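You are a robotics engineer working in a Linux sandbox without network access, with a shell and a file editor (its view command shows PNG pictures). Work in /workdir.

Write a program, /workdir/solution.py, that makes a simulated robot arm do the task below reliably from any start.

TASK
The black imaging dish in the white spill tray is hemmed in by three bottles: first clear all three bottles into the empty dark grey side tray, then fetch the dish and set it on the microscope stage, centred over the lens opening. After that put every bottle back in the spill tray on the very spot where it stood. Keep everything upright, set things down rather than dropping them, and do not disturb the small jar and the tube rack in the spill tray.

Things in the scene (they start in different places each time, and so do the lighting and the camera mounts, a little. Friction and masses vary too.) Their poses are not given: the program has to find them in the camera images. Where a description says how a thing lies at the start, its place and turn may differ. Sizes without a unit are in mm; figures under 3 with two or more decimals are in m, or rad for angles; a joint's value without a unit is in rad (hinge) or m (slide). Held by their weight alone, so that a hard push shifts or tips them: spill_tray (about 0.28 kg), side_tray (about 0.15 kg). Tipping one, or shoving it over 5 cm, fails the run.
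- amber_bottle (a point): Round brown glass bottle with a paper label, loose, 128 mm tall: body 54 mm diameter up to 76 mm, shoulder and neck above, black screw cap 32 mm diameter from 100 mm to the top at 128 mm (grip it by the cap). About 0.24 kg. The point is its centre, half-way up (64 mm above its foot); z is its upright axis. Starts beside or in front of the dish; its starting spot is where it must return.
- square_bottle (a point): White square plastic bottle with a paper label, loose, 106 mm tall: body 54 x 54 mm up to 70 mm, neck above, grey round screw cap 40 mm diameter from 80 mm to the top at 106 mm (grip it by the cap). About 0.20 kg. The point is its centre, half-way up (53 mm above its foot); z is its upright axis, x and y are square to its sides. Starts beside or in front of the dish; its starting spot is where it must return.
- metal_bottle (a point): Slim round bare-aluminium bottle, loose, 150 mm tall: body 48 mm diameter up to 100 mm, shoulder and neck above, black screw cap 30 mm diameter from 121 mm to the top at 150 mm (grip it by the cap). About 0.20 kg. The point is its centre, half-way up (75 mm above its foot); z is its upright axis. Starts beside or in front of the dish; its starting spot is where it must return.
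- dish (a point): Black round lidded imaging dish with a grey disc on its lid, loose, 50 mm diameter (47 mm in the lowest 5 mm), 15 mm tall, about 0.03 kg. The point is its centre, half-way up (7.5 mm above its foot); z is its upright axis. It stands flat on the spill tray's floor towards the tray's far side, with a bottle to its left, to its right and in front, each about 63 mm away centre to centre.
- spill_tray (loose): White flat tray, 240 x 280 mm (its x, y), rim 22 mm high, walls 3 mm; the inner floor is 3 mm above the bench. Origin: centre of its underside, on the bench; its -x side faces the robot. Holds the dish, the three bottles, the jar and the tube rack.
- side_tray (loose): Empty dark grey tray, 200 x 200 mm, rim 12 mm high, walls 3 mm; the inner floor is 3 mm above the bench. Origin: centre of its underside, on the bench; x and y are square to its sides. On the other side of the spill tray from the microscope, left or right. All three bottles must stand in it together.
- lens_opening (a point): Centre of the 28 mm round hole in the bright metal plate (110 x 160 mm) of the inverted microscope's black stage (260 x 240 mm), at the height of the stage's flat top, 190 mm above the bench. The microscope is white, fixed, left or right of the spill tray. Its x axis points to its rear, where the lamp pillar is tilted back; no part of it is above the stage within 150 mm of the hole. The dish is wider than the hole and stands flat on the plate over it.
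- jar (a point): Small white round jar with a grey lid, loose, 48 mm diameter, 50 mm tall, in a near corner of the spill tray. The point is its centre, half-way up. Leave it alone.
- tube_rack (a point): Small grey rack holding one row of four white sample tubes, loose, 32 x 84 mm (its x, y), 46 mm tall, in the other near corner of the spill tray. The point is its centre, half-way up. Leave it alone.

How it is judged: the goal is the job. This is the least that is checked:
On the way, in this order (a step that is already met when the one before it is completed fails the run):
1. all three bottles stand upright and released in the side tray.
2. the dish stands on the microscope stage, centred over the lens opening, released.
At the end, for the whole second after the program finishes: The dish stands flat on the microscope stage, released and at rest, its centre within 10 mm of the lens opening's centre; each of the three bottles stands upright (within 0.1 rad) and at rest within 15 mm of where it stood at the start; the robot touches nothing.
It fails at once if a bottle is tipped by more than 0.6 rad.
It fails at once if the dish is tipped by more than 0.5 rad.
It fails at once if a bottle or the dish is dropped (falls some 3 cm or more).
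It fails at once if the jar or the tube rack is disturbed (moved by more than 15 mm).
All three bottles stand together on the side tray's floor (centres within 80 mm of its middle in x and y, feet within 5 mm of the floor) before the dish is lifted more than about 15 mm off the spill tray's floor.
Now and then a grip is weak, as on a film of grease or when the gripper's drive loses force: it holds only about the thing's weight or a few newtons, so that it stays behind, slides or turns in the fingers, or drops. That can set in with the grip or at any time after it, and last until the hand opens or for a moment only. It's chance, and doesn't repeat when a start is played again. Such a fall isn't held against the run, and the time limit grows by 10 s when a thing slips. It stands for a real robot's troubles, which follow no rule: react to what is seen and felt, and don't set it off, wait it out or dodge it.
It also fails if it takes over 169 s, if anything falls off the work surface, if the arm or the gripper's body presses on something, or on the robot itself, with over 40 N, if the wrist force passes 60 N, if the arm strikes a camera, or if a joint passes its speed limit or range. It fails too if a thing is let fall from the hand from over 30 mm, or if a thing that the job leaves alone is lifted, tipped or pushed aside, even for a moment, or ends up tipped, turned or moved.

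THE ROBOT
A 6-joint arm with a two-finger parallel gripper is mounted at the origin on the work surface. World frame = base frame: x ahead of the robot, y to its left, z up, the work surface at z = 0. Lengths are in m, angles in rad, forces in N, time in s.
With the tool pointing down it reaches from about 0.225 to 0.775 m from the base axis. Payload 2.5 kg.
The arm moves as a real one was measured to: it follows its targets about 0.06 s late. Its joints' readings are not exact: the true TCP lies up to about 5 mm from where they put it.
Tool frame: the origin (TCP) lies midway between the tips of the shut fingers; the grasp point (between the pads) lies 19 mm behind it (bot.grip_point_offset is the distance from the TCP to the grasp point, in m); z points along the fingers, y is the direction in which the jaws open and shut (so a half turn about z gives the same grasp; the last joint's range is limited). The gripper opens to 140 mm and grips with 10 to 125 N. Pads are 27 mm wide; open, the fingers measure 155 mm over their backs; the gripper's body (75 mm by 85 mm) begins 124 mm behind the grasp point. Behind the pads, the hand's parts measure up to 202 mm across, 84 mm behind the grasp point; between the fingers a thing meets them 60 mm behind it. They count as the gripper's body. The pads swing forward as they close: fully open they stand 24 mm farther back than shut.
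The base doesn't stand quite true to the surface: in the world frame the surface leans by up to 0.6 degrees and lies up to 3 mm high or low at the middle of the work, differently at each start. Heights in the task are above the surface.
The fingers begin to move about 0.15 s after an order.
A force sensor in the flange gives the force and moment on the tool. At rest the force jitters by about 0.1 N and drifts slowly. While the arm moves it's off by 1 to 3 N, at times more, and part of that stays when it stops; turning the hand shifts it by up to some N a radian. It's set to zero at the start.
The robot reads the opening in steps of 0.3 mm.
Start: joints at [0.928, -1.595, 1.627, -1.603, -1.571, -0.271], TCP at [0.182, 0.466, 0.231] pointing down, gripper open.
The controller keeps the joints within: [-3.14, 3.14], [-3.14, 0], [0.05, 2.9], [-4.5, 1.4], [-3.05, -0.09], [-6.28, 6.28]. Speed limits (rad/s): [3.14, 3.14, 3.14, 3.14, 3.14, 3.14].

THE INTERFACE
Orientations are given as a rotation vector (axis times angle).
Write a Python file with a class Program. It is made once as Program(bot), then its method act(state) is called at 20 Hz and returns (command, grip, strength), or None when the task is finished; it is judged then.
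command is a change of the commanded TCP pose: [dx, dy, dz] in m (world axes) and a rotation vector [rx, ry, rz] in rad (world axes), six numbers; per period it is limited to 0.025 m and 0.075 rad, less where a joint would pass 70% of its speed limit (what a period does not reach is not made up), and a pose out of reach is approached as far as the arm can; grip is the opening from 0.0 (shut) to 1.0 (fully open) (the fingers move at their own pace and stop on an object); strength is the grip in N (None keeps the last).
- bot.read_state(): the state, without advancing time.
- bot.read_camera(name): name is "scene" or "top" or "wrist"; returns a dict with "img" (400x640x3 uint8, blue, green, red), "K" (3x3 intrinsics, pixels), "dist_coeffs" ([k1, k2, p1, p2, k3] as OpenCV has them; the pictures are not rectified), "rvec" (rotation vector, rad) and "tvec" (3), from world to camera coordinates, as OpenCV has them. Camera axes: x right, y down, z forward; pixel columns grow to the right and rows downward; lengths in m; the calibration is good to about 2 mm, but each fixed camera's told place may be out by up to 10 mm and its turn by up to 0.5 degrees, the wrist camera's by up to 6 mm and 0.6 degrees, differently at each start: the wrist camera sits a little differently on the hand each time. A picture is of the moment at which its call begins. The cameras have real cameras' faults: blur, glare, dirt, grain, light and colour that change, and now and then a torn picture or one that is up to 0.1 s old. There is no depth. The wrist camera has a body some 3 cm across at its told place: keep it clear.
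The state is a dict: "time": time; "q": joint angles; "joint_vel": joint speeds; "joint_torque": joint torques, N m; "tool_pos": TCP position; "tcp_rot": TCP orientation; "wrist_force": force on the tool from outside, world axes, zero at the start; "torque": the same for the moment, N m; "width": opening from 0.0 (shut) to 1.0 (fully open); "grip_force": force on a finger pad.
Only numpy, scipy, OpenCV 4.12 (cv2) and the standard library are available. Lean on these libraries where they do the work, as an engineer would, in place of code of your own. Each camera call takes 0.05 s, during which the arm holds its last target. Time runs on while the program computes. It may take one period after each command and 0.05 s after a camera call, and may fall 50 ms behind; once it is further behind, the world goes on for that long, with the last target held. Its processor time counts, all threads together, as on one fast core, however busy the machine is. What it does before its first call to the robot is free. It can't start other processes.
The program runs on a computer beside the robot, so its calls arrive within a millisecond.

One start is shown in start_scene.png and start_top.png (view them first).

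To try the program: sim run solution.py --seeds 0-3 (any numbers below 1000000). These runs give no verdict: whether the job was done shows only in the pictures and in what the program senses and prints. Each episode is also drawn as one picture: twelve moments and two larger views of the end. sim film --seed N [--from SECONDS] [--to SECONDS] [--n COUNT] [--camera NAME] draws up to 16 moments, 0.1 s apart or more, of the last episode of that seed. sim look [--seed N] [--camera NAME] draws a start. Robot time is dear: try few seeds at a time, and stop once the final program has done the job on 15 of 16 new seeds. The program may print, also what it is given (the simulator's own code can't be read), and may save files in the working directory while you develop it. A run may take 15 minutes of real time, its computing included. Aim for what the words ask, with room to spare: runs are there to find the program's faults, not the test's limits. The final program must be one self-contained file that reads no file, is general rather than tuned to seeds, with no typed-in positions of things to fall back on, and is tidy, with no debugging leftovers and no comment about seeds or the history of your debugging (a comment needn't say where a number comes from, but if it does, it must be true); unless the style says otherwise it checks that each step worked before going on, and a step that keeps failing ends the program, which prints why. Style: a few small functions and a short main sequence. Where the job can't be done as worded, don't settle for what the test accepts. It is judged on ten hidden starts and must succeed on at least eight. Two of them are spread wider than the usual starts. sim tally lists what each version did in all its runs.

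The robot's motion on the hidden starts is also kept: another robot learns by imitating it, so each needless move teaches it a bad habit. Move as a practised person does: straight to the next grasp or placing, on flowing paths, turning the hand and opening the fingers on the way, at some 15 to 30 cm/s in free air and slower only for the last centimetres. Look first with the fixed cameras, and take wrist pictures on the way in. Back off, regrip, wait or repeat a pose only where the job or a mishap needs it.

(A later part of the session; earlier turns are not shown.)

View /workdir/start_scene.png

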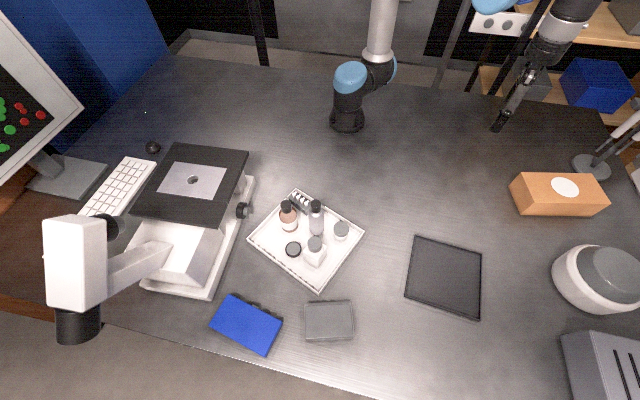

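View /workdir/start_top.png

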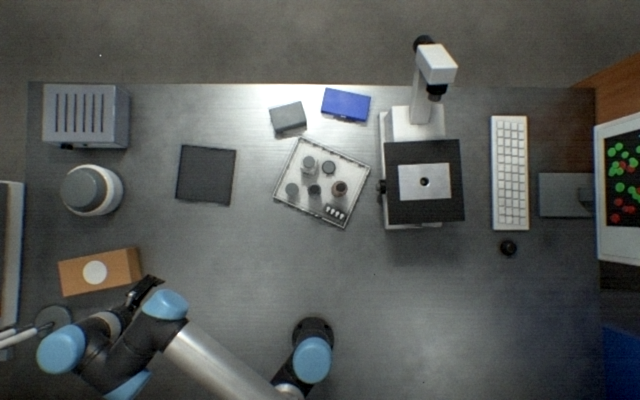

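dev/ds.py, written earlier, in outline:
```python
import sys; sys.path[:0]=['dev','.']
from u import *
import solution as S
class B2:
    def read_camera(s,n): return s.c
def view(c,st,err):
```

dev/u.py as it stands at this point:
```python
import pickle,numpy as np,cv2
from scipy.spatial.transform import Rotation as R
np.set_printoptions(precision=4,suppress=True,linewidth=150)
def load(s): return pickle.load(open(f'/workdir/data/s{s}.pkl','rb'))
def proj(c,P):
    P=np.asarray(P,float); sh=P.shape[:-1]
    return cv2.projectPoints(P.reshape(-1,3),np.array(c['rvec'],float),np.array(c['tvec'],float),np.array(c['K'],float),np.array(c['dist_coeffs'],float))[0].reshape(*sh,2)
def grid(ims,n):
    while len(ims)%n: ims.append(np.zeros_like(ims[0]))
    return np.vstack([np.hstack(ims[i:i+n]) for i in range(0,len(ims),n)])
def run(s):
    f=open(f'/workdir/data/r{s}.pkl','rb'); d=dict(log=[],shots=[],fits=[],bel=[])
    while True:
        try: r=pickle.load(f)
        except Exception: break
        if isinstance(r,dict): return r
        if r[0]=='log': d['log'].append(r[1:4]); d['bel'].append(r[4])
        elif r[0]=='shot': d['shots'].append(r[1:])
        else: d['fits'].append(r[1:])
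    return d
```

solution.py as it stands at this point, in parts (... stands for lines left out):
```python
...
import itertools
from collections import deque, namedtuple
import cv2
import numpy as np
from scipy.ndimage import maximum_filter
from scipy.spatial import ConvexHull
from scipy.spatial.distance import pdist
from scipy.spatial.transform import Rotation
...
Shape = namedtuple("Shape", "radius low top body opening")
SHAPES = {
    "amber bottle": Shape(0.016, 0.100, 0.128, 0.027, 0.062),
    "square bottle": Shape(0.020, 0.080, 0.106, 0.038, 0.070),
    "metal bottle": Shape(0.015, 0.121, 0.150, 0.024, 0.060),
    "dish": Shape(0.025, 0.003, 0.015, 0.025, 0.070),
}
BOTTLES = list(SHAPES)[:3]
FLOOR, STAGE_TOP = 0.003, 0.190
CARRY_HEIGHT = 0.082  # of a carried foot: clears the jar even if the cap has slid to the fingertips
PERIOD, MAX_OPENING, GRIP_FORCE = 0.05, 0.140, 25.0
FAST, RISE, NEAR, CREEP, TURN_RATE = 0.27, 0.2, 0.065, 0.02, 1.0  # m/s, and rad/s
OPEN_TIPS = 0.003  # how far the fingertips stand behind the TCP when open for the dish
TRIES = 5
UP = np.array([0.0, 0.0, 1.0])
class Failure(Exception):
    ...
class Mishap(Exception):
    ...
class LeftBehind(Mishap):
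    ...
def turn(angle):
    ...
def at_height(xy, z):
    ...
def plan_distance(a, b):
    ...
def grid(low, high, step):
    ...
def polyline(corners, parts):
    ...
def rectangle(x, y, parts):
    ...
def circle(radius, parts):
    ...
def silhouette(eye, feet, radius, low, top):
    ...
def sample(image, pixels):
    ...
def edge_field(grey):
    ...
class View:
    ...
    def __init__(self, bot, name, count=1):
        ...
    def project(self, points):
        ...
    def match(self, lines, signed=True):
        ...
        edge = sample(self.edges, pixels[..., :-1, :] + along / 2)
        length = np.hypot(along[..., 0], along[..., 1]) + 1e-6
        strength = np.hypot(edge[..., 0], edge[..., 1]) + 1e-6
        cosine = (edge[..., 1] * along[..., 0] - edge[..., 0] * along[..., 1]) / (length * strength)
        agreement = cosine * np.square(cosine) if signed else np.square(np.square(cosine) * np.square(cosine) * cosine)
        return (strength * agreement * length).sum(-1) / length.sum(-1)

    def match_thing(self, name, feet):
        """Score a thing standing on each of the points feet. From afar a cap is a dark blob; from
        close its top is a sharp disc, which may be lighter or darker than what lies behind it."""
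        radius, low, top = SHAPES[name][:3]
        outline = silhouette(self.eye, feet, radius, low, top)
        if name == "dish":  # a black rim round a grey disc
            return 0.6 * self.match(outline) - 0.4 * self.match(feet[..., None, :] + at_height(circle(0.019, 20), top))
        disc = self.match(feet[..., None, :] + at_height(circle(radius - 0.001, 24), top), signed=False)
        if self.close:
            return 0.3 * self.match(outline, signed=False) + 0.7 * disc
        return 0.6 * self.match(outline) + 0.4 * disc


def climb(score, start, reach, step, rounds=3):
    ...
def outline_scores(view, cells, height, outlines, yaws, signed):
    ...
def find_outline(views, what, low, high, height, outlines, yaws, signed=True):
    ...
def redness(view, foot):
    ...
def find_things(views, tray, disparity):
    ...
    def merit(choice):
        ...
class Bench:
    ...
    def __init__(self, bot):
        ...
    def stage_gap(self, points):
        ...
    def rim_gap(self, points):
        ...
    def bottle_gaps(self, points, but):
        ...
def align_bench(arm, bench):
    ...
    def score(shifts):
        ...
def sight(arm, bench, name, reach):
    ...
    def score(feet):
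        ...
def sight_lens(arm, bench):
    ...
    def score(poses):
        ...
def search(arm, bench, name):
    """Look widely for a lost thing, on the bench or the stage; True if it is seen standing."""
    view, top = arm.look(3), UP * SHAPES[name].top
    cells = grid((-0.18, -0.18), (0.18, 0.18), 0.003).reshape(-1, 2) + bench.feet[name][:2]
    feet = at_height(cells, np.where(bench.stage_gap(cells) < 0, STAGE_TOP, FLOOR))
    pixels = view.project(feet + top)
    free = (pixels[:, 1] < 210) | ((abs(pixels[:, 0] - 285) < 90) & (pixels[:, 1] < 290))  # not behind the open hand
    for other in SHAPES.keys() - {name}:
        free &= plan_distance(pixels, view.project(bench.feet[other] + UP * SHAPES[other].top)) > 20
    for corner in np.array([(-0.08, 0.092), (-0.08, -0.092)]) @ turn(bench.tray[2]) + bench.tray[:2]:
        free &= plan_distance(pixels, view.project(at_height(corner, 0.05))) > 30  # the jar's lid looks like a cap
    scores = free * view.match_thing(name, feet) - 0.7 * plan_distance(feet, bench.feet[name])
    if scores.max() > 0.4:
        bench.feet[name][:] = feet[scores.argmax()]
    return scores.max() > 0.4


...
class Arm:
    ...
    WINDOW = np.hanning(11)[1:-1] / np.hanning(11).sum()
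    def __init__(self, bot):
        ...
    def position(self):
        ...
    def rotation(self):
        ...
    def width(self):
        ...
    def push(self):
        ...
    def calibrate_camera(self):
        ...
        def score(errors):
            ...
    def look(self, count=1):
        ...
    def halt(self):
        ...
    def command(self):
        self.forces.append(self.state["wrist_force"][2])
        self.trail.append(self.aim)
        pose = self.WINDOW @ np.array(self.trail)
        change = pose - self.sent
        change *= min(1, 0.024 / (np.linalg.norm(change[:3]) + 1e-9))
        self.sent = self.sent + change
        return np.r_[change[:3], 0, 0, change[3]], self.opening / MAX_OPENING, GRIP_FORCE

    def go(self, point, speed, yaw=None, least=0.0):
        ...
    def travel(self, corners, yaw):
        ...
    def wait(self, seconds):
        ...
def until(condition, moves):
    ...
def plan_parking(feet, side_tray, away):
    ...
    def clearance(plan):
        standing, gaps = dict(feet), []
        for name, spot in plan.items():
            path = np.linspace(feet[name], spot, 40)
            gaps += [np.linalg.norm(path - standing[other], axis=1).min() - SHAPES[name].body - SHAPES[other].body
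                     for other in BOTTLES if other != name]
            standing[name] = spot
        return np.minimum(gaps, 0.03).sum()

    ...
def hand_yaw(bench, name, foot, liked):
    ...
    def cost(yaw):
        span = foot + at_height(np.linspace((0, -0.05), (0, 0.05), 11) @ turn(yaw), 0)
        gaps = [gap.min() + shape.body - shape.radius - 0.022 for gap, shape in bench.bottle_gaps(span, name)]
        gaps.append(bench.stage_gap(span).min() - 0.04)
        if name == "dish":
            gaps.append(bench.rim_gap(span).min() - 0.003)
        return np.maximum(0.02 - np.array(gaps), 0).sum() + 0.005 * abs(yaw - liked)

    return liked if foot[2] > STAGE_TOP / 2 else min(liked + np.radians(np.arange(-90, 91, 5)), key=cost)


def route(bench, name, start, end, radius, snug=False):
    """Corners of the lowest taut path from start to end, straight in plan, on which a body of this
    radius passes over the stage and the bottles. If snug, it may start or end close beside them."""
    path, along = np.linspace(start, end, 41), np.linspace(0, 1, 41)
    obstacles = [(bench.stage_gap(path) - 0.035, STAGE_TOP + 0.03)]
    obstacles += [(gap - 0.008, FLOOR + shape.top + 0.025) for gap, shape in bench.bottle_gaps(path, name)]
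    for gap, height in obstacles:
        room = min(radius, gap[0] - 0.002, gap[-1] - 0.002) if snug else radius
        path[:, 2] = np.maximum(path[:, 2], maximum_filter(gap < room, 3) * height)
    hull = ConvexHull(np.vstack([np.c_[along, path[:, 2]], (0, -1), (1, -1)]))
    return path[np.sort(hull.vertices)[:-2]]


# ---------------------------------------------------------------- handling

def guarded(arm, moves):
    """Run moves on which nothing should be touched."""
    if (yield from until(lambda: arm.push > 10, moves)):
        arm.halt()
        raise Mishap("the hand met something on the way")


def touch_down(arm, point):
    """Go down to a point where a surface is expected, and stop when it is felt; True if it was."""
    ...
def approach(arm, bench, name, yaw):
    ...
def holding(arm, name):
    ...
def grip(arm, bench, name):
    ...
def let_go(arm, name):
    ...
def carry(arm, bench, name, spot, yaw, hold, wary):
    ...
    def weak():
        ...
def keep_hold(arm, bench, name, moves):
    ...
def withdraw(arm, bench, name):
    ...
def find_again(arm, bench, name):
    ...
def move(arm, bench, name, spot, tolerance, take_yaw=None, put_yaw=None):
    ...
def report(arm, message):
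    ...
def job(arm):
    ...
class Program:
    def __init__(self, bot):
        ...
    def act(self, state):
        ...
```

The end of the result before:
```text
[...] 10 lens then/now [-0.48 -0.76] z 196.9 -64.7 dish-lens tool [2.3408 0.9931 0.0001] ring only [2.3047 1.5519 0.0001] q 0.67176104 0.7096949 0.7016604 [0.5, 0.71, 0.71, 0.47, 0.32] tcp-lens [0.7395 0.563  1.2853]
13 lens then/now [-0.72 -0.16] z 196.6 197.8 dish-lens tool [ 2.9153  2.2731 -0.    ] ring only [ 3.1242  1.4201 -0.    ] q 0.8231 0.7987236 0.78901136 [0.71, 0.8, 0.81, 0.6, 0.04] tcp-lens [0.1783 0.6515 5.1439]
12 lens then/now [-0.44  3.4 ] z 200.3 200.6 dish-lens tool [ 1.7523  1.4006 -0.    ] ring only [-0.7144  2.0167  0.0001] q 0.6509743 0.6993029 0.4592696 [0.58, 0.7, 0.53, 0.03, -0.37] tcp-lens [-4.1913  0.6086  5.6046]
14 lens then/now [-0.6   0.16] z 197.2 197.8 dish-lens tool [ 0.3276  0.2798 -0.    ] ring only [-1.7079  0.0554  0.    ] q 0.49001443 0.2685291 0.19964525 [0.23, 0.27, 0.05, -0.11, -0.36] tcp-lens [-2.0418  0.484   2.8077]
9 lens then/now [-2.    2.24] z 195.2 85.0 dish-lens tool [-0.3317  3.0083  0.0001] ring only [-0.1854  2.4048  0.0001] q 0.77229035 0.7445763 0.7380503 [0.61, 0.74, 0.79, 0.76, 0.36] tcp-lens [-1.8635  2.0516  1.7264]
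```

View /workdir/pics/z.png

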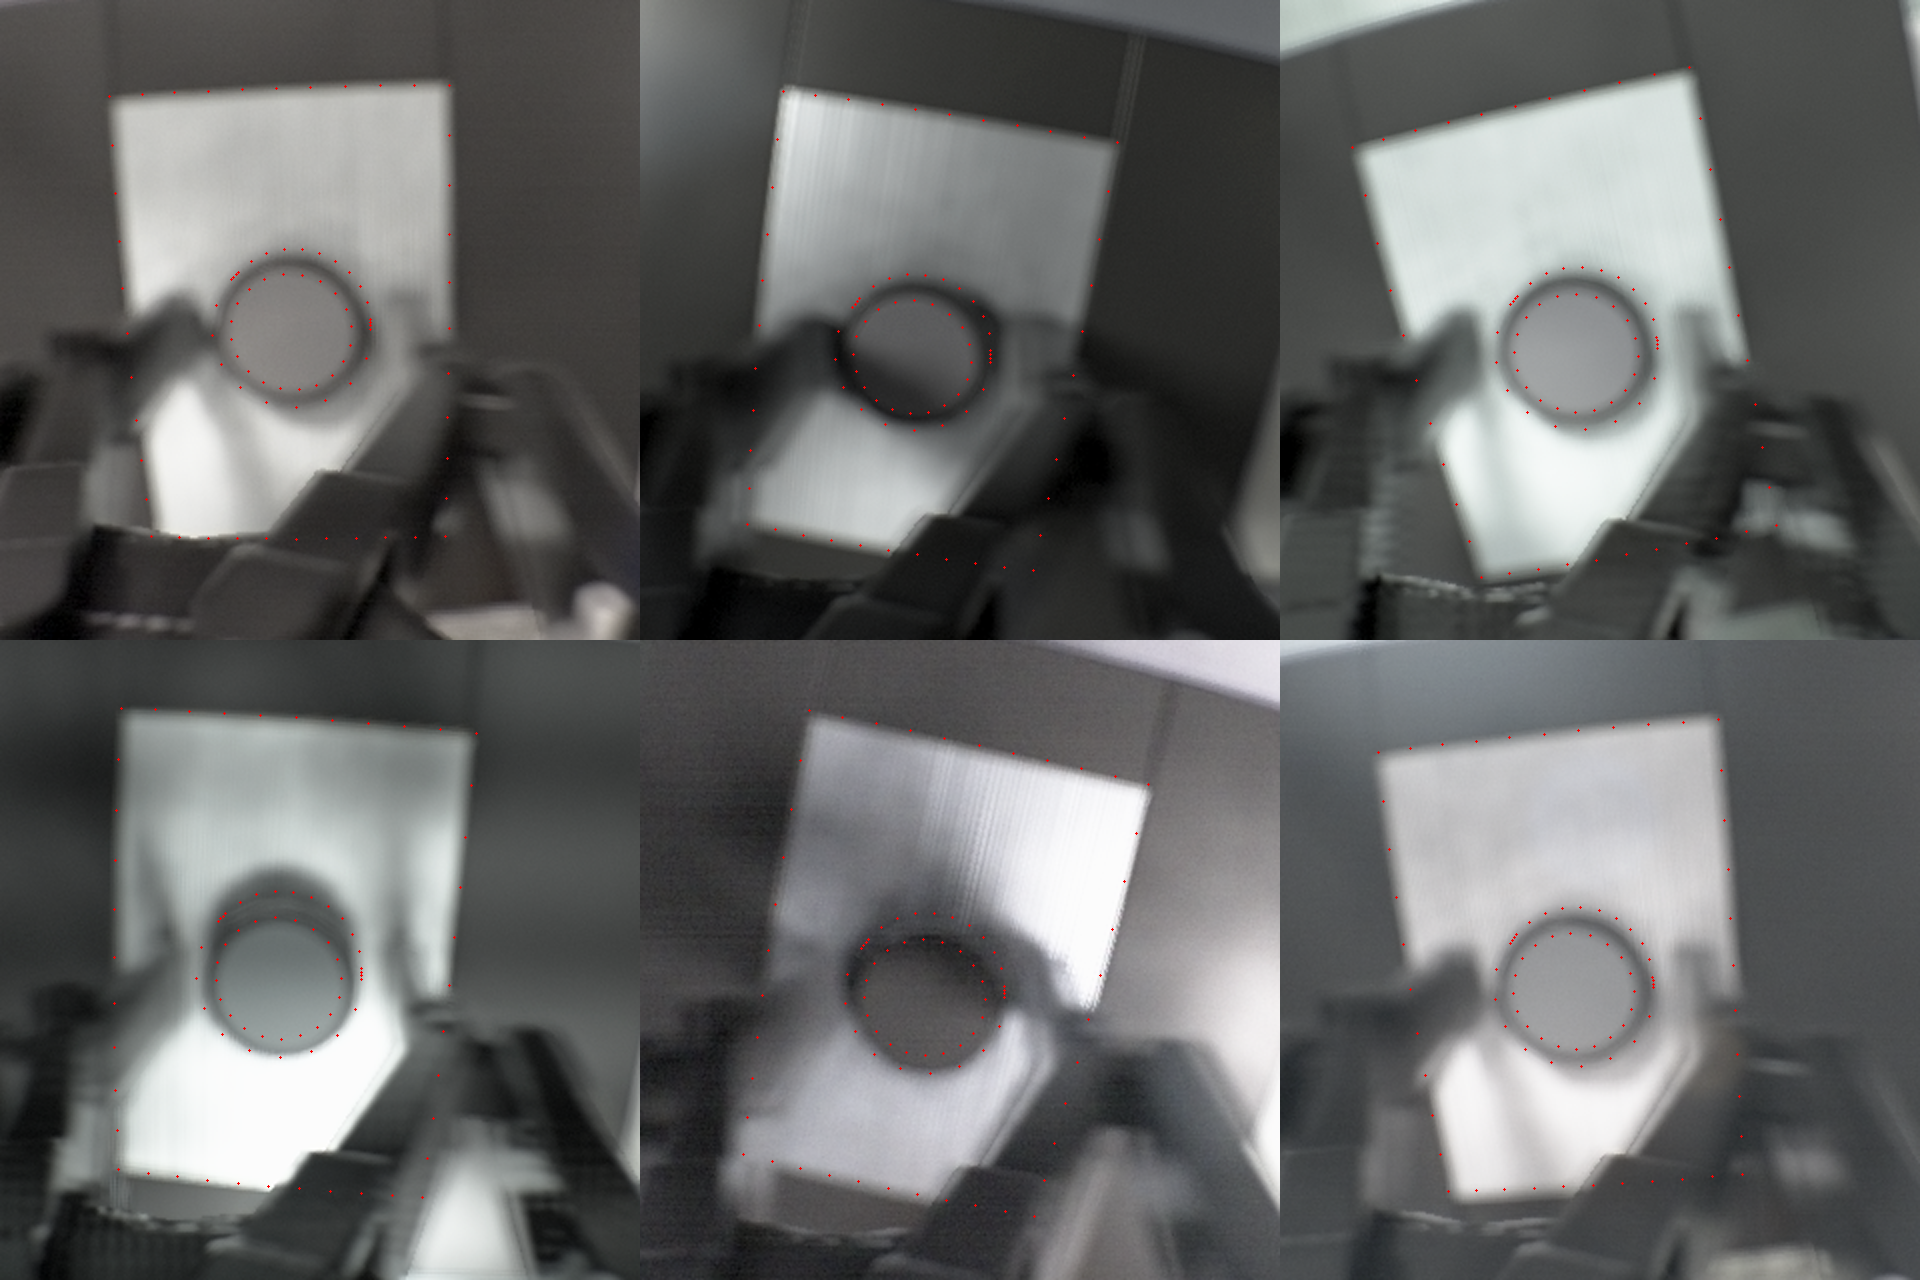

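```bash
cd /workdir; cat > dev/t15.py <<'E'
from ds import *
for s in range(2,15):
    d=run(s); err=[f[4] for f in d['fits'] if f[1]=='calibrate_camera'][0]; o=[]
    T=np.array([l[0]['time'] for l in d['log']])
    for cam,st,c,names in d['shots']:
        if cam=='wrist' and st['time']>1 and st['width']>.95:
            b=d['bel'][min(np.searchsorted(T,st['time']+.3),len(T)-1)]['dish']; v=view(c,st,err)
            F,q=S.climb(lambda x:v.match_thing('dish',x),b,(.006,.006,0),[.001]*3)
            if q>.38: o.append('%.0f: %.2f/%.2f'%(st['time'],q,-v.match(F+S.at_height(S.circle(.019,20),.015)[None])[0]))
    print(s,*o)
E
python3 dev/t15.py
```

```text
2 4: 0.64/0.69
3 4: 0.86/0.81 30: 0.85/0.81 30: 0.85/0.81 30: 0.85/0.81 34: 0.85/0.82 34: 0.85/0.81 34: 0.85/0.82 38: 0.84/0.81 38: 0.84/0.81 38: 0.84/0.81
4 5: 0.79/0.73
5 4: 0.69/0.78
6 4: 0.77/0.73 36: 0.67/0.70
7 3: 0.77/0.75 25: 0.59/0.59 33: 0.82/0.79
8 4: 0.75/0.82 36: 0.85/0.84
9 4: 0.61/0.64 11: 0.55/0.48 19: 0.39/0.44 36: 0.74/0.80
10 4: 0.81/0.78
11 4: 0.76/0.75 17: 0.39/0.37 17: 0.39/0.37 17: 0.39/0.37 20: 0.83/0.76 20: 0.83/0.76 20: 0.83/0.75 24: 0.79/0.70 24: 0.79/0.70 24: 0.79/0.70 28: 0.80/0.72 28: 0.79/0.69 28: 0.79/0.71 32: 0.80/0.70 32: 0.79/0.71 32: 0.80/0.72
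12 4: 0.74/0.66
13 4: 0.80/0.81
14 4: 0.66/0.70 30: 0.48/-0.07 30: 0.48/-0.06 30: 0.47/-0.06
```

```bash
cd /workdir; cat > dev/t16.py <<'E'
import sys; sys.path[:0]=['dev','.']
from u import *
import solution as S, multiprocessing as mp
class B:
    def __init__(s,d): s.d=d; s.k=0
    def read_camera(s,n): s.k+=1; return s.d['cams'][n][s.k%3]
def f(s): return S.Bench(B(load(s)))
Bs=mp.Pool(4).map(f,range(72)); pickle.dump(Bs,open('data/benches.pkl','wb'))
out=[]
for s,b in enumerate(Bs):
    def gap(P):
        l=(P[:,:2]-b.lens[:2])@S.turn(-b.stage_yaw); return np.hypot(np.maximum(np.maximum(.15-l[:,0],l[:,0]-.4),0),np.maximum(abs(l[:,1])-.05,0)).min()
    def wrist(P):
        r=np.hypot(P[:,0],P[:,1]); a=np.arctan2(P[:,1],P[:,0])-np.arcsin(.1333/r); L=np.sqrt(r*r-.1333**2)-.1
        return np.c_[L*np.cos(a),L*np.sin(a)]
    n=list(b.parking); ln=lambda a,c:np.linspace(a[:2],c[:2],60)
    first=ln(np.array([.182,.466]),b.feet[n[0]]); oth=np.vstack([ln(b.feet[k],b.parking[k]) for k in n]+[ln(b.feet['dish'],b.lens),ln(b.lens,b.parking[n[-1]])])
    out.append((s,gap(first),gap(oth),gap(wrist(np.vstack([first,oth]))),max(np.hypot(*p[:2]) for p in b.parking.values()),max(np.hypot(*p[:2]) for p in b.feet.values()),np.hypot(*b.lens[:2])))
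o=np.array(out)
for k,nm,sg in((1,'first path',1),(2,'other',1),(3,'wrist1',1),(4,'park reach',-1),(5,'feet reach',-1),(6,'lens reach',-1)):
    i=np.argsort(sg*o[:,k])[:6]; print(nm,[(int(o[j,0]),round(float(o[j,k]),3)) for j in i])
E
python3 dev/t16.py
```

```text
first path [(6, 0.187), (30, 0.195), (44, 0.2), (71, 0.215), (29, 0.221), (34, 0.226)]
other [(66, 0.069), (30, 0.087), (53, 0.094), (21, 0.097), (11, 0.098), (54, 0.102)]
wrist1 [(66, 0.138), (12, 0.14), (11, 0.171), (15, 0.182), (23, 0.182), (28, 0.183)]
park reach [(27, 0.78), (51, 0.778), (23, 0.776), (10, 0.765), (31, 0.757), (0, 0.755)]
feet reach [(9, 0.716), (21, 0.708), (60, 0.705), (30, 0.703), (6, 0.701), (20, 0.699)]
lens reach [(28, 0.72), (35, 0.72), (60, 0.71), (18, 0.709), (63, 0.701), (32, 0.7)]
```

```bash
cd /workdir; python3 - <<'E'
s=open('solution.py').read()
a=s.index('def route');b=s.index('# ---------------------------------------------------------------- handling')
s=s[:a]+'''def route(bench, name, start, end, radius, snug=False):
    """Corners of the lowest taut path from start to end that bends round the lamp pillar and takes a body
    of this radius over the stage and the bottles. If snug, it may start or end close beside them."""
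    path, along = np.linspace(start, end, 41), np.linspace(0, 1, 41)
    from_pillar = path[:, :2] - bench.lens[:2] - (0.2, 0) @ turn(bench.stage_yaw)
    distance = np.linalg.norm(from_pillar, axis=1)
    bend = [k for k in [distance.argmin()] if 0 < k < 40 and distance[k] < 0.18]
    for k in bend:
        path[:, :2] += np.outer(np.interp(along, (0, along[k], 1), (0, 1, 0)), from_pillar[k] * (0.18 / distance[k] - 1))
    obstacles = [(bench.stage_gap(path) - 0.035, STAGE_TOP + 0.03)]
    obstacles += [(gap - 0.008, FLOOR + shape.top + 0.025) for gap, shape in bench.bottle_gaps(path, name)]
    for gap, height in obstacles:
        room = min(radius, gap[0] - 0.002, gap[-1] - 0.002) if snug else radius
        path[:, 2] = np.maximum(path[:, 2], maximum_filter(gap < room, 3) * height)
    peaks = np.sort(ConvexHull(np.vstack([np.c_[along, path[:, 2]], (0, -1), (1, -1)])).vertices)[:-2]
    return at_height(path, np.interp(along, along[peaks], path[peaks, 2]))[sorted({*peaks, *bend})]


'''+s[b:]
s=s.replace('''        return np.minimum(gaps, 0.03).sum()
''','''        overreach = max(np.linalg.norm(list(plan.values()), axis=1).max() - 0.75, 0)
        return np.minimum(gaps, 0.03).sum() - 0.3 * overreach
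''')
s=s.replace('''            return 0.6 * self.match(outline) - 0.4 * self.match(feet[..., None, :] + at_height(circle(0.019, 20), top))
''','''            return 0.6 * self.match(outline) + 0.4 * self.match_lid(feet)
''')
s=s.replace('''    def match_thing(self''','''    def match_lid(self, feet):
        """Score the grey disc on the lid of a dish standing on each of the points feet."""
        return self.match(feet[..., None, :] + at_height(circle(0.0195, 20)[::-1], SHAPES["dish"].top))

    def match_thing(self''').replace('if name == "dish":  # a black rim round a grey disc','if name == "dish":')
s=s.replace('''    if scores.max() > 0.4:
        bench.feet[name][:] = feet[scores.argmax()]
    return scores.max() > 0.4
''','''    best = scores.argmax()
    bench.feet[name][:] = feet[best]
    return scores[best] > 0.4 and (name != "dish" or view.match_lid(feet[[best]])[0] > 0.15)
''')
s=s.replace('''        self.trail.append(self.aim)
        pose =''','''        resting = np.ptp(self.trail, axis=0).max() == 0 and abs(self.state["joint_vel"]).max() < 0.01
        if resting and np.linalg.norm(self.position - self.sent[:3]) > 0.002:  # make up for steps the controller cut short
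            self.sent[:3] = self.position
        self.trail.append(self.aim)
        pose =''')
open('solution.py','w').write(s)
E
cat solution.py; wc -l solution.py; awk 'length>120' solution.py
```

```text
"""Clear three bottles into the side tray, put the dish on the microscope, put the bottles back."""
import itertools
from collections import deque, namedtuple

import cv2
import numpy as np
from scipy.ndimage import maximum_filter
from scipy.spatial import ConvexHull
from scipy.spatial.distance import pdist
from scipy.spatial.transform import Rotation

cv2.setNumThreads(1)

# The gripped cylinder (radius, from low to top), the footprint's radius, and the fingers' opening for it.
Shape = namedtuple("Shape", "radius low top body opening")
SHAPES = {
    "amber bottle": Shape(0.016, 0.100, 0.128, 0.027, 0.062),
    "square bottle": Shape(0.020, 0.080, 0.106, 0.038, 0.070),
    "metal bottle": Shape(0.015, 0.121, 0.150, 0.024, 0.060),
    "dish": Shape(0.025, 0.003, 0.015, 0.025, 0.070),
}
BOTTLES = list(SHAPES)[:3]
FLOOR, STAGE_TOP = 0.003, 0.190
CARRY_HEIGHT = 0.082  # of a carried foot: clears the jar even if the cap has slid to the fingertips
PERIOD, MAX_OPENING, GRIP_FORCE = 0.05, 0.140, 25.0
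FAST, RISE, NEAR, CREEP, TURN_RATE = 0.27, 0.2, 0.065, 0.02, 1.0  # m/s, and rad/s
OPEN_TIPS = 0.003  # how far the fingertips stand behind the TCP when open for the dish
TRIES = 5
UP = np.array([0.0, 0.0, 1.0])


class Failure(Exception):
    """The job cannot go on."""


class Mishap(Exception):
    """A step went wrong and can be tried again, once the thing has been found."""


class LeftBehind(Mishap):
    """The thing slipped out of the fingers over the place where it stood."""


# ---------------------------------------------------------------- geometry

def turn(angle):
    """Matrix that turns row vectors anticlockwise: xy @ turn(angle)."""
    return np.array([[np.cos(angle), np.sin(angle)], [-np.sin(angle), np.cos(angle)]])


def at_height(xy, z):
    xy = np.asarray(xy, float)[..., :2]
    return np.concatenate([xy, np.broadcast_to(z, xy.shape[:-1])[..., None]], -1)


def plan_distance(a, b):
    return np.linalg.norm(a[..., :2] - b[..., :2], axis=-1)


def grid(low, high, step):
    return np.stack(np.meshgrid(*[np.arange(a, b + step / 2, step) for a, b in zip(low, high)]), -1)


def polyline(corners, parts):
    corners = np.array(corners, float)
    return np.vstack([np.linspace(a, b, parts, endpoint=False) for a, b in zip(corners, corners[1:])] + [corners[-1]])


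def rectangle(x, y, parts):
    return polyline(np.array([(1, 1), (-1, 1), (-1, -1), (1, -1), (1, 1)]) * (x / 2, y / 2), parts)


def circle(radius, parts):
    angles = np.linspace(0, 2 * np.pi, parts + 1)
    return radius * np.c_[np.cos(angles), np.sin(angles)]


def silhouette(eye, feet, radius, low, top):
    """Anticlockwise outlines, as seen from eye, of upright cylinders over the points feet."""
    to_eye = eye - feet
    half = np.arccos(np.minimum(radius / np.hypot(to_eye[..., :1], to_eye[..., 1:2]), 0.999))
    arc, side = np.linspace(-1, 1, 11), np.array([1, 2, 3]) / 3
    angles = np.concatenate([half * arc, half + 0 * side, np.pi + (np.pi - half) * arc[1:], -half + 0 * side], -1)
    angles = angles + np.arctan2(to_eye[..., 1:2], to_eye[..., :1])
    heights = low + (top - low) * np.r_[np.zeros(11), side, np.ones(10), 1 - side]
    return feet[..., None, :] + at_height(radius * np.stack([np.cos(angles), np.sin(angles)], -1), heights)


# ---------------------------------------------------------------- pictures

def sample(image, pixels):
    values = cv2.remap(image, np.float32(pixels).reshape(-1, pixels.shape[-2], 2), None, cv2.INTER_LINEAR)
    return values.reshape(pixels.shape[:-1] + image.shape[2:])


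def edge_field(grey):
    """Gradient directions, near unit length at clear edges whatever the lighting."""
    slope = cv2.merge([cv2.Sobel(grey, cv2.CV_32F, 1, 0), cv2.Sobel(grey, cv2.CV_32F, 0, 1)])
    scale = cv2.magnitude(slope[..., 0], slope[..., 1]) + 0.07 * (cv2.blur(grey, (7, 7)) + 25)
    return slope / scale[..., None]


class View:
    """A picture (the median of several, if asked for) with its camera's calibration."""

    def __init__(self, bot, name, count=1):
        shots = [bot.read_camera(name) for _ in range(count)]
        self.image = np.sort([s["img"] for s in shots], 0)[count // 2] if count > 1 else shots[0]["img"]
        self.K, self.distortion = np.array(shots[0]["K"]), np.ravel(shots[0]["dist_coeffs"])
        self.R = Rotation.from_rotvec(np.ravel(shots[0]["rvec"])).as_matrix()
        self.eye = -self.R.T @ np.ravel(shots[0]["tvec"])
        self.close = name == "wrist"
        blur = 1.1 if self.close else 0.8
        self.grey = cv2.GaussianBlur(np.float32(cv2.cvtColor(self.image, cv2.COLOR_BGR2GRAY)), (0, 0), blur)
        self.edges = edge_field(self.grey)

    def project(self, points):
        """Like cv2.projectPoints, without the Jacobian, which is too slow for dense searches."""
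        p = np.float32(points - self.eye) @ np.float32(self.R.T)
        xy = p[..., :2] / np.maximum(p[..., 2:], 0.01)
        r2 = np.minimum(xy[..., :1] ** 2 + xy[..., 1:] ** 2, 1.9)
        k1, k2 = np.float32(self.distortion[:2])
        return xy * (1 + r2 * (k1 + r2 * k2)) * np.float32(np.diag(self.K)[:2]) + np.float32(self.K[:2, 2])

    def match(self, lines, signed=True):
        """How well 3-D polylines lie on edges, up to 1; if signed, on edges that are dark on their left."""
        pixels = self.project(lines)
        along = np.diff(pixels, axis=-2)
        edge = sample(self.edges, pixels[..., :-1, :] + along / 2)
        length = np.hypot(along[..., 0], along[..., 1]) + 1e-6
        strength = np.hypot(edge[..., 0], edge[..., 1]) + 1e-6
        cosine = (edge[..., 1] * along[..., 0] - edge[..., 0] * along[..., 1]) / (length * strength)
        agreement = cosine * np.square(cosine) if signed else np.square(np.square(cosine) * np.square(cosine) * cosine)
        return (strength * agreement * length).sum(-1) / length.sum(-1)

    def match_lid(self, feet):
        """Score the grey disc on the lid of a dish standing on each of the points feet."""
        return self.match(feet[..., None, :] + at_height(circle(0.0195, 20)[::-1], SHAPES["dish"].top))

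    def match_thing(self, name, feet):
        """Score a thing standing on each of the points feet. From afar a cap is a dark blob; from
        close its top is a sharp disc, which may be lighter or darker than what lies behind it."""
        radius, low, top = SHAPES[name][:3]
        outline = silhouette(self.eye, feet, radius, low, top)
        if name == "dish":
            return 0.6 * self.match(outline) + 0.4 * self.match_lid(feet)
        disc = self.match(feet[..., None, :] + at_height(circle(radius - 0.001, 24), top), signed=False)
        if self.close:
            return 0.3 * self.match(outline, signed=False) + 0.7 * disc
        return 0.6 * self.match(outline) + 0.4 * disc


def climb(score, start, reach, step, rounds=3):
    """Coarse-to-fine grid search round start; returns the best point and its score."""
    best, reach, step = np.array(start, float), np.array(reach, float), np.array(step, float)
    for _ in range(rounds):
        axes = [np.arange(-round(r / s), round(r / s) + 1) * s for r, s in zip(reach, step)]
        tried = best + np.stack(np.meshgrid(*axes), -1).reshape(-1, len(best))
        scores = score(tried)
        best, reach, step = tried[scores.argmax()], np.minimum(reach, step * 0.8), step * 0.4
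    return best, scores.max()


# ---------------------------------------------------------------- the fixed cameras

def outline_scores(view, cells, height, outlines, yaws, signed):
    """Scores [yaw, row, column] of flat outlines centred on each cell of a plan view."""
    step = cells[0, 1, 0] - cells[0, 0, 0]
    half = int(max(np.linalg.norm(line, axis=1).max() for line in outlines) / step) + 1
    plan = grid(cells[0, 0] - half * step, cells[-1, -1] + half * step, step)
    field = edge_field(sample(view.grey, view.project(at_height(plan, height)))).view(np.complex64)
    field = cv2.GaussianBlur((field if signed else field * field).view(np.float32), (0, 0), 0.7)
    points = np.vstack([line[1:] + line[:-1] for line in outlines]) / 2
    along = np.vstack([np.diff(line, axis=0) for line in outlines]) @ (1, 1j)
    scores = []
    for yaw in yaws:
        normals = (-1j * along / abs(along) * np.exp(1j * yaw)) ** (1 if signed else 2)
        template = np.zeros((2 * half + 1, 2 * half + 1, 1), np.complex64)
        column, row = np.rint(points @ turn(yaw) / step).astype(int).T + half
        np.add.at(template, (row, column, 0), normals / len(points))
        scores.append(cv2.matchTemplate(field, template.view(np.float32), cv2.TM_CCORR))
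    return np.array(scores)


def find_outline(views, what, low, high, height, outlines, yaws, signed=True):
    """Pose (x, y, yaw) of a flat outline in each of two views, which must roughly agree."""
    cells, yaws = grid(low, high, 0.004), np.radians(yaws)
    scores = [outline_scores(view, cells, height, outlines, yaws, signed) for view in views]
    poses = []
    for own, other in (scores, scores[::-1]):
        total = own + maximum_filter(other, (3, 15, 15))
        if total.max() < 0.6:
            raise Failure(f"cannot find the {what}")
        k, row, column = np.unravel_index(total.argmax(), total.shape)
        poses.append(np.r_[cells[row, column], yaws[k]])
    return np.array(poses)


def redness(view, foot):
    """How brown the shoulder of a bottle standing on foot looks."""
    blue, green, red = np.log(sample(view.image, view.project(foot + at_height(circle(0.021, 12), 0.082))) + 10.0).T
    return np.mean(red - green)


def find_things(views, tray, disparity):
    """Feet of the bottles and the dish: the best set of matches, in both views, that do not overlap.
    disparity is roughly how far the second view misplaces things against the first."""
    cells = grid((-0.1, -0.125), (0.105, 0.125), 0.0025)
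    x, y = cells[..., 0], abs(cells[..., 1])
    feet = [at_height(cells @ turn(tray[2]) + tray[:2] + share * disparity, FLOOR) for share in (-0.5, 0.5)]
    top, scene = [np.array([view.match_thing(name, f) for name in SHAPES]) for view, f in zip(views, feet)]
    top = (top + maximum_filter(top, (1, 3, 3))) / 2
    top[:, (x < -0.04) & (y > 0.055)] -= 0.5  # the near corners hold the jar and the rack
    top[-1, (x < -0.02) | (y > 0.07)] -= 1  # the dish stands towards the far side
    shift = max(itertools.product(range(-6, 7), repeat=2),
                key=lambda cells_by: (top + np.roll(scene, cells_by, (1, 2))).max((1, 2)).sum())
    feet[1] = np.roll(feet[1], shift, (0, 1))
    options = []
    for name, score in zip(SHAPES, top + np.roll(scene, shift, (1, 2))):
        peaks = sorted(zip(*np.nonzero(score == maximum_filter(score, 9))), key=lambda p: -score[p])[:5]
        brown = 2.0 * (name == "amber bottle")
        options.append([(score[p] + brown * sum(redness(v, f[p]) for v, f in zip(views, feet)), (feet[0][p] + feet[1][p]) / 2)
                        for p in peaks])

    def merit(choice):
        scores, spots = zip(*choice)
        strayed = np.maximum(np.linalg.norm(spots - spots[-1], axis=1) - 0.115, 0).sum()
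        return sum(scores) - 10 * strayed - 10 * (pdist(spots).min() < 0.046)

    choice = max(itertools.product(*options), key=merit)
    if merit(choice) < 3:
        raise Failure("cannot find the dish and the three bottles")
    return {name: spot for name, (_, spot) in zip(SHAPES, choice)}


class Bench:
    """Where things are believed to be: first from the fixed cameras, later refined from the wrist."""

    def __init__(self, bot):
        views = [View(bot, name, 3) for name in ("top", "scene")]
        stage = [rectangle(0.11, 0.16, 24)[::-1], circle(0.014, 16), rectangle(0.26, 0.24, 10)]
        lens = find_outline(views, "microscope", (0.28, -0.6), (0.72, 0.6), STAGE_TOP, stage, range(-20, 21, 4))
        self.lens, self.stage_yaw = at_height(lens.mean(0), STAGE_TOP), lens[:, 2].mean()
        self.tray = find_outline(views, "spill tray", (0.34, -0.24), (0.74, 0.24), 0.018,
                                 [rectangle(0.238, 0.278, 40)], range(-72, 73, 3), signed=False).mean(0)
        away = np.sign(self.tray[1] - self.lens[1])
        right, left = sorted([self.tray[1] + away * 0.18, away * 0.64])
        sides = find_outline(views, "side tray", (0.26, right), (0.74, left), 0.008,
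                             [rectangle(0.2, 0.2, 40)], range(-45, 45, 5))
        self.feet = find_things(views, self.tray, (lens[1] - lens[0] + sides[1] - sides[0])[:2] / 2)
        self.parking = plan_parking(self.feet, sides.mean(0), away)
        self.aligned = False

    def stage_gap(self, points):
        """How far the points lie outside the stage, in plan."""
        return (abs((points[..., :2] - self.lens[:2]) @ turn(-self.stage_yaw)) - (0.13, 0.12)).max(-1)

    def rim_gap(self, points):
        """How far the points lie from the spill tray's rim, in plan."""
        return abs((abs((points[..., :2] - self.tray[:2]) @ turn(-self.tray[2])) - (0.118, 0.138)).max(-1))

    def bottle_gaps(self, points, but):
        """For each other bottle: how far the points lie outside its footprint, and its shape."""
        return [(plan_distance(points, self.feet[name]) - SHAPES[name].body, SHAPES[name])
                for name in BOTTLES if name != but]


# ---------------------------------------------------------------- the wrist camera

def align_bench(arm, bench):
    """Remove the fixed cameras' common error by matching the dish and the bottles as a group."""
    def score(shifts):
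        return np.mean([view.match_thing(name, foot + at_height(shifts, 0)) for name, foot in bench.feet.items()], 0)

    for _ in range(TRIES):
        view = arm.look()
        shift, quality = climb(score, (0, 0), (0.024, 0.024), (0.002, 0.002), rounds=2)
        if quality > 0.33:
            for point in (bench.tray, bench.lens, *bench.feet.values(), *bench.parking.values()):
                point[:2] += shift
            bench.aligned = True
            return
    raise Failure("the wrist camera does not see the bottles where the fixed cameras do")


def sight(arm, bench, name, reach):
    """Look for a thing within reach of where it is believed to stand; True if it is seen."""
    def score(feet):
        return view.match_thing(name, feet) - 0.1 * np.square((feet - bench.feet[name]) / reach).sum(-1)

    for _ in range(2):
        view = arm.look()
        foot, quality = climb(score, bench.feet[name], (reach, reach, 0), [0.0015] * 3)
        if quality > 0.3:
            bench.feet[name][:] = foot
            return True
    return False


def sight_lens(arm, bench):
    """Refine the lens opening from the outline of its plate, since the carried dish hides the hole."""
    plate = rectangle(0.11, 0.16, 10)[::-1] @ (1, 1j)

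    def score(poses):
        x, y, z, yaw = poses.T[..., None]
        line = plate * np.exp(1j * yaw) + x + 1j * y
        return view.match(at_height(np.stack([line.real, line.imag], -1), z))

    for _ in range(TRIES):
        view = arm.look()
< truncated lines 311-355 >
...perty
    def rotation(self):
        return Rotation.from_rotvec(self.state["tcp_rot"]).as_matrix()

    @property
    def width(self):
        return self.state["width"] * MAX_OPENING

    @property
    def push(self):
        """The recent rise of the upward force on the tool."""
        return self.state["wrist_force"][2] - np.median(self.forces)

    def calibrate_camera(self):
        """Find the wrist camera's mounting error, in the tool frame, from where it sees the open pads."""
        view = View(self.bot, "wrist", 3)
        x, y, z = 0.013, 0.071, -0.024
        pad = polyline([(-x, y, z - 0.03), (-x, y, z), (x, y, z), (x, y + 0.007, z), (x, y + 0.007, z - 0.03)], 5)

        def score(errors):
            return sum(view.match((line - errors[:, None]) @ self.rotation.T + self.position)
                       for line in (pad[::-1], pad * (1, -1, 1))) / 2

        self.camera_error, quality = climb(score, np.zeros(3), (0.009, 0.009, 0.008), (0.001, 0.001, 0.002))
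        if quality < 0.3:
            raise Failure("the wrist camera does not see the fingers")

    def look(self, count=1):
        view = View(self.bot, "wrist", count)
        view.eye = view.eye + self.rotation @ self.camera_error
        return view

    def halt(self):
        """Stay where the hand is now."""
        self.aim = np.r_[self.position, self.sent[3]]
        self.trail = deque([self.aim] * len(self.WINDOW), len(self.WINDOW))

    def command(self):
        self.forces.append(self.state["wrist_force"][2])
        resting = np.ptp(self.trail, axis=0).max() == 0 and abs(self.state["joint_vel"]).max() < 0.01
        if resting and np.linalg.norm(self.position - self.sent[:3]) > 0.002:  # make up for steps the controller cut short
            self.sent[:3] = self.position
        self.trail.append(self.aim)
        pose = self.WINDOW @ np.array(self.trail)
        change = pose - self.sent
        change *= min(1, 0.024 / (np.linalg.norm(change[:3]) + 1e-9))
        self.sent = self.sent + change
        return np.r_[change[:3], 0, 0, change[3]], self.opening / MAX_OPENING, GRIP_FORCE

    def go(self, point, speed, yaw=None, least=0.0):
        goal = np.r_[point, self.aim[3] if yaw is None else yaw]
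        seconds = max(np.linalg.norm(goal[:3] - self.aim[:3]) / speed, abs(goal[3] - self.aim[3]) / TURN_RATE, least)
        for self.aim in np.linspace(self.aim, goal, int(np.ceil(seconds / PERIOD - 0.2)) + 1)[1:]:
            yield self.command()

    def travel(self, corners, yaw):
        """Rise to the first corner, then pass through the others while turning to yaw."""
        yield from self.go(corners[0], RISE)
        run = np.cumsum(np.linalg.norm(np.diff(corners, axis=0), axis=1) + 1e-9)
        for corner, angle in zip(corners[1:], self.aim[3] + (yaw - self.aim[3]) * run / run[-1]):
            yield from self.go(corner, FAST, angle)

    def wait(self, seconds):
        for _ in range(round(seconds / PERIOD)):
            yield self.command()


def until(condition, moves):
    """Run moves, but stop as soon as condition() holds; True if it did."""
    for command in moves:
        yield command
        if condition():
            return True
    return False


# ---------------------------------------------------------------- planning

def plan_parking(feet, side_tray, away):
    """Spots in the side tray for the bottles, in the order that leaves the clearest straight paths."""
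    def clearance(plan):
        standing, gaps = dict(feet), []
        for name, spot in plan.items():
            path = np.linspace(feet[name], spot, 40)
            gaps += [np.linalg.norm(path - standing[other], axis=1).min() - SHAPES[name].body - SHAPES[other].body
                     for other in BOTTLES if other != name]
            standing[name] = spot
        overreach = max(np.linalg.norm(list(plan.values()), axis=1).max() - 0.75, 0)
        return np.minimum(gaps, 0.03).sum() - 0.3 * overreach

    zigzags = [np.array([(x, 0.048 * away), (-x, 0), (x, -0.048 * away)]) for x in (0.044, -0.044)]
    rows = [at_height(zigzag @ turn(side_tray[2]) + side_tray[:2], FLOOR) for zigzag in zigzags]
    return max((dict(zip(order, row)) for order in itertools.permutations(BOTTLES) for row in rows), key=clearance)


def hand_yaw(bench, name, foot, liked):
    """The yaw nearest to the liked one at which the hand, holding a thing at foot, is clear of the rest."""
    def cost(yaw):
        span = foot + at_height(np.linspace((0, -0.05), (0, 0.05), 11) @ turn(yaw), 0)
        gaps = [gap.min() + shape.body - shape.radius - 0.022 for gap, shape in bench.bottle_gaps(span, name)]
        gaps.append(bench.stage_gap(span).min() - 0.04)
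        if name == "dish":
            gaps.append(bench.rim_gap(span).min() - 0.003)
        return np.maximum(0.02 - np.array(gaps), 0).sum() + 0.005 * abs(yaw - liked)

    return liked if foot[2] > STAGE_TOP / 2 else min(liked + np.radians(np.arange(-90, 91, 5)), key=cost)


def route(bench, name, start, end, radius, snug=False):
    """Corners of the lowest taut path from start to end that bends round the lamp pillar and takes a body
    of this radius over the stage and the bottles. If snug, it may start or end close beside them."""
    path, along = np.linspace(start, end, 41), np.linspace(0, 1, 41)
    from_pillar = path[:, :2] - bench.lens[:2] - (0.2, 0) @ turn(bench.stage_yaw)
    distance = np.linalg.norm(from_pillar, axis=1)
    bend = [k for k in [distance.argmin()] if 0 < k < 40 and distance[k] < 0.18]
    for k in bend:
        path[:, :2] += np.outer(np.interp(along, (0, along[k], 1), (0, 1, 0)), from_pillar[k] * (0.18 / distance[k] - 1))
    obstacles = [(bench.stage_gap(path) - 0.035, STAGE_TOP + 0.03)]
    obstacles += [(gap - 0.008, FLOOR + shape.top + 0.025) for gap, shape in bench.bottle_gaps(path, name)]
    for gap, height in obstacles:
        room = min(radius, gap[0] - 0.002, gap[-1] - 0.002) if snug else radius
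        path[:, 2] = np.maximum(path[:, 2], maximum_filter(gap < room, 3) * height)
    peaks = np.sort(ConvexHull(np.vstack([np.c_[along, path[:, 2]], (0, -1), (1, -1)])).vertices)[:-2]
    return at_height(path, np.interp(along, along[peaks], path[peaks, 2]))[sorted({*peaks, *bend})]


# ---------------------------------------------------------------- handling

def guarded(arm, moves):
    """Run moves on which nothing should be touched."""
    if (yield from until(lambda: arm.push > 10, moves)):
        arm.halt()
        raise Mishap("the hand met something on the way")


def touch_down(arm, point):
    """Go down to a point where a surface is expected, and stop when it is felt; True if it was."""
    if (yield from until(lambda: arm.push > 6, arm.go(point + UP * 0.01, NEAR))):
        arm.halt()
    felt = yield from until(lambda: arm.push > 3.5, arm.go(point - UP * 0.016, CREEP))
    if felt:
        arm.halt()
    return felt


def approach(arm, bench, name, yaw):
    """Bring the open fingers down over a thing, sighting it on the way."""
    shape, foot = SHAPES[name], bench.feet[name]
    yaw = hand_yaw(bench, name, foot, yaw)
    if bench.aligned:
        arm.opening = shape.opening
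        above = at_height(foot, max(foot[2] + shape.top + 0.04, 0.09))
        yield from guarded(arm, arm.travel(route(bench, name, arm.aim[:3], above, 0.06), yaw))
    else:  # the first time, come in higher and with the fingers wide apart, to see the whole tray
        above = at_height(foot, 0.23)
        yield from guarded(arm, arm.travel(route(bench, name, arm.aim[:3], above, 0.1), yaw))
        yield from arm.go(above - UP * 0.03, NEAR, least=0.35)
        align_bench(arm, bench)
        arm.opening = shape.opening
    yield from guarded(arm, arm.go(foot + UP * (shape.low + 0.022), RISE, least=0.4))
    if not sight(arm, bench, name, 0.012):
        raise Mishap(f"the {name} is not where it was")
    if name == "dish":  # too flat to grip by sight alone: feel for the floor with the fingertips
        if not (yield from touch_down(arm, foot - UP * OPEN_TIPS)):
            raise Mishap("the fingers did not feel the floor beside the dish")
        foot[2] = arm.position[2] + OPEN_TIPS


def holding(arm, name):
    return abs(arm.width - 2 * SHAPES[name].radius) < 0.006


def grip(arm, bench, name):
    """Settle round a thing and close; returns how far the TCP is ahead of its foot (tool x) and above it."""
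    foot = bench.feet[name]
    level = foot + UP * (0.002 if name == "dish" else SHAPES[name].low + 0.002)
    moves = arm.go(level, NEAR)
    yield from moves if level[2] > arm.aim[2] else guarded(arm, moves)
    yield from arm.wait(0.25)
    sight(arm, bench, name, 0.008)
    if plan_distance(foot, arm.aim) > 0.005:
        yield from arm.go(at_height(foot, level[2]), NEAR)
        yield from arm.wait(0.25)
    arm.opening = 0.0
    yield from until(lambda: arm.state["grip_force"] > 0.7 * GRIP_FORCE, arm.wait(0.7))
    yield from arm.wait(0.05)
    if not holding(arm, name):
        raise Mishap(f"the fingers did not close on the {name}")
    return (arm.position - foot)[:2] @ turn(arm.aim[3])[0], arm.position[2] - foot[2]


def let_go(arm, name):
    arm.opening = SHAPES[name].opening
    yield from until(lambda: arm.width > 2 * SHAPES[name].radius + 0.003, arm.wait(0.6))


def carry(arm, bench, name, spot, yaw, hold, wary):
    """Lift the held thing and set it on spot. If wary, and the grip is felt to weaken while the thing is
    still over the place it came from, it is set down there again. Returns whether it reached spot."""
    def weak():
        return wary and arm.state["grip_force"] < 0.8 * GRIP_FORCE and plan_distance(arm.position, foot) < 0.02

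    foot, (ahead, up) = bench.feet[name], hold
    offset = at_height(ahead * turn(yaw)[0], up)
    start = at_height(arm.aim, max(CARRY_HEIGHT, foot[2] + 0.04))
    above = at_height(spot + offset, max(CARRY_HEIGHT, spot[2] + 0.05))
    if name == "dish":  # the fingers stand out beside it
        corners = route(bench, name, start, above, 0.045)
    else:
        corners = route(bench, name, start, above, SHAPES[name].body, snug=True)
    turned_back = yield from until(weak, arm.travel(corners + UP * up, yaw))
    if turned_back:
        report(arm, f"the grip on the {name} is weak; setting it down to grip it afresh")
        arm.halt()
        spot, offset = foot, at_height(ahead * turn(arm.aim[3])[0], up)
    elif name == "dish":
        yield from arm.go(spot + offset + UP * 0.018, NEAR, least=0.55)
        sight_lens(arm, bench)
    else:
        yield from arm.go(spot + offset + UP * 0.04, RISE * 0.7)
    yield from touch_down(arm, spot + offset)
    if not turned_back:  # a larger change in height than the surface can have means that it slid in the fingers
        felt = arm.position - offset
        foot[:] = at_height(felt, np.clip(felt[2], spot[2] - 0.006, spot[2] + 0.006))
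    return not turned_back


def keep_hold(arm, bench, name, moves):
    """Run moves and pass on their result, but stop if the thing leaves the fingers."""
    while holding(arm, name):
        try:
            yield next(moves)
        except StopIteration as end:
            return end.value
    arm.halt()
    if plan_distance(arm.position, bench.feet[name]) < 0.012:
        raise LeftBehind(f"the {name} stayed behind")
    bench.feet[name][:2] = arm.position[:2]
    raise Mishap(f"the {name} slipped out of the fingers")


def withdraw(arm, bench, name):
    """Rise off a released thing and check that it stands."""
    yield from arm.go(arm.aim[:3] + UP * 0.01, RISE)
    seen = sight(arm, bench, name, 0.015)
    yield from arm.go(arm.aim[:3] + UP * (SHAPES[name].top - SHAPES[name].low + 0.018), RISE)
    if not seen:
        raise Mishap(f"the {name} is not seen where it was set down")


def find_again(arm, bench, name):
    """Rise for a clear view, and find where a lost thing stands."""
    height = 0.36 if name == "dish" and bench.stage_gap(arm.aim) < 0.1 else 0.22
    yield from arm.go(at_height(arm.aim, max(arm.aim[2], height)), RISE)
    yield from arm.wait(0.1)
    arm.opening = MAX_OPENING
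    yield from arm.wait(0.55)
    if not search(arm, bench, name):
        raise Failure(f"cannot find the {name} standing upright")


def move(arm, bench, name, spot, tolerance, take_yaw=None, put_yaw=None):
    """Move a thing to within tolerance of spot, trying again after a mishap.
    Returns where it first stood, and the hand's yaws when it was taken and when it was put down."""
    origin = None
    for _ in range(TRIES):
        try:
            yield from approach(arm, bench, name, arm.aim[3] if take_yaw is None else take_yaw)
            for wary in (True, True, False):
                hold = yield from grip(arm, bench, name)
                origin = origin or (bench.feet[name].copy(), arm.aim[3])
                yaw = hand_yaw(bench, name, spot, arm.aim[3] if put_yaw is None else put_yaw)
                arrived = yield from keep_hold(arm, bench, name, carry(arm, bench, name, spot, yaw, hold, wary))
                yield from let_go(arm, name)
                if arrived:
                    break
            yield from withdraw(arm, bench, name)
        except Mishap as mishap:
            report(arm, mishap)
            yield from let_go(arm, name)
            if not isinstance(mishap, LeftBehind):
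                yield from find_again(arm, bench, name)
        error = plan_distance(bench.feet[name], spot)
        if origin and error < tolerance:
            report(arm, f"the {name} is seen {error * 1000:.0f} mm from its spot")
            return *origin, arm.aim[3]
    raise Failure(f"could not put the {name} in its place in {TRIES} tries")


def report(arm, message):
    print(f"{arm.state['time']:5.1f} s: {message}")


# ---------------------------------------------------------------- the job

def job(arm):
    arm.calibrate_camera()
    bench = Bench(arm.bot)
    moved = {}
    for name, spot in bench.parking.items():
        moved[name] = yield from move(arm, bench, name, spot, 0.012)
    yield from move(arm, bench, "dish", bench.lens, 0.006)
    for name, (home, home_yaw, parked_yaw) in reversed(moved.items()):
        yield from move(arm, bench, name, home, 0.009, parked_yaw, home_yaw)
    yield from arm.wait(0.5)


class Program:
    def __init__(self, bot):
        self.arm = Arm(bot)
        self.steps = job(self.arm)

    def act(self, state):
        self.arm.state = state
        try:
            return next(self.steps, None)
        except Failure as reason:
            report(self.arm, f"stopped: {reason}")
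            return None
673 solution.py
        options.append([(score[p] + brown * sum(redness(v, f[p]) for v, f in zip(views, feet)), (feet[0][p] + feet[1][p]) / 2)
        if resting and np.linalg.norm(self.position - self.sent[:3]) > 0.002:  # make up for steps the controller cut short
        path[:, :2] += np.outer(np.interp(along, (0, along[k], 1), (0, 1, 0)), from_pillar[k] * (0.18 / distance[k] - 1))
```

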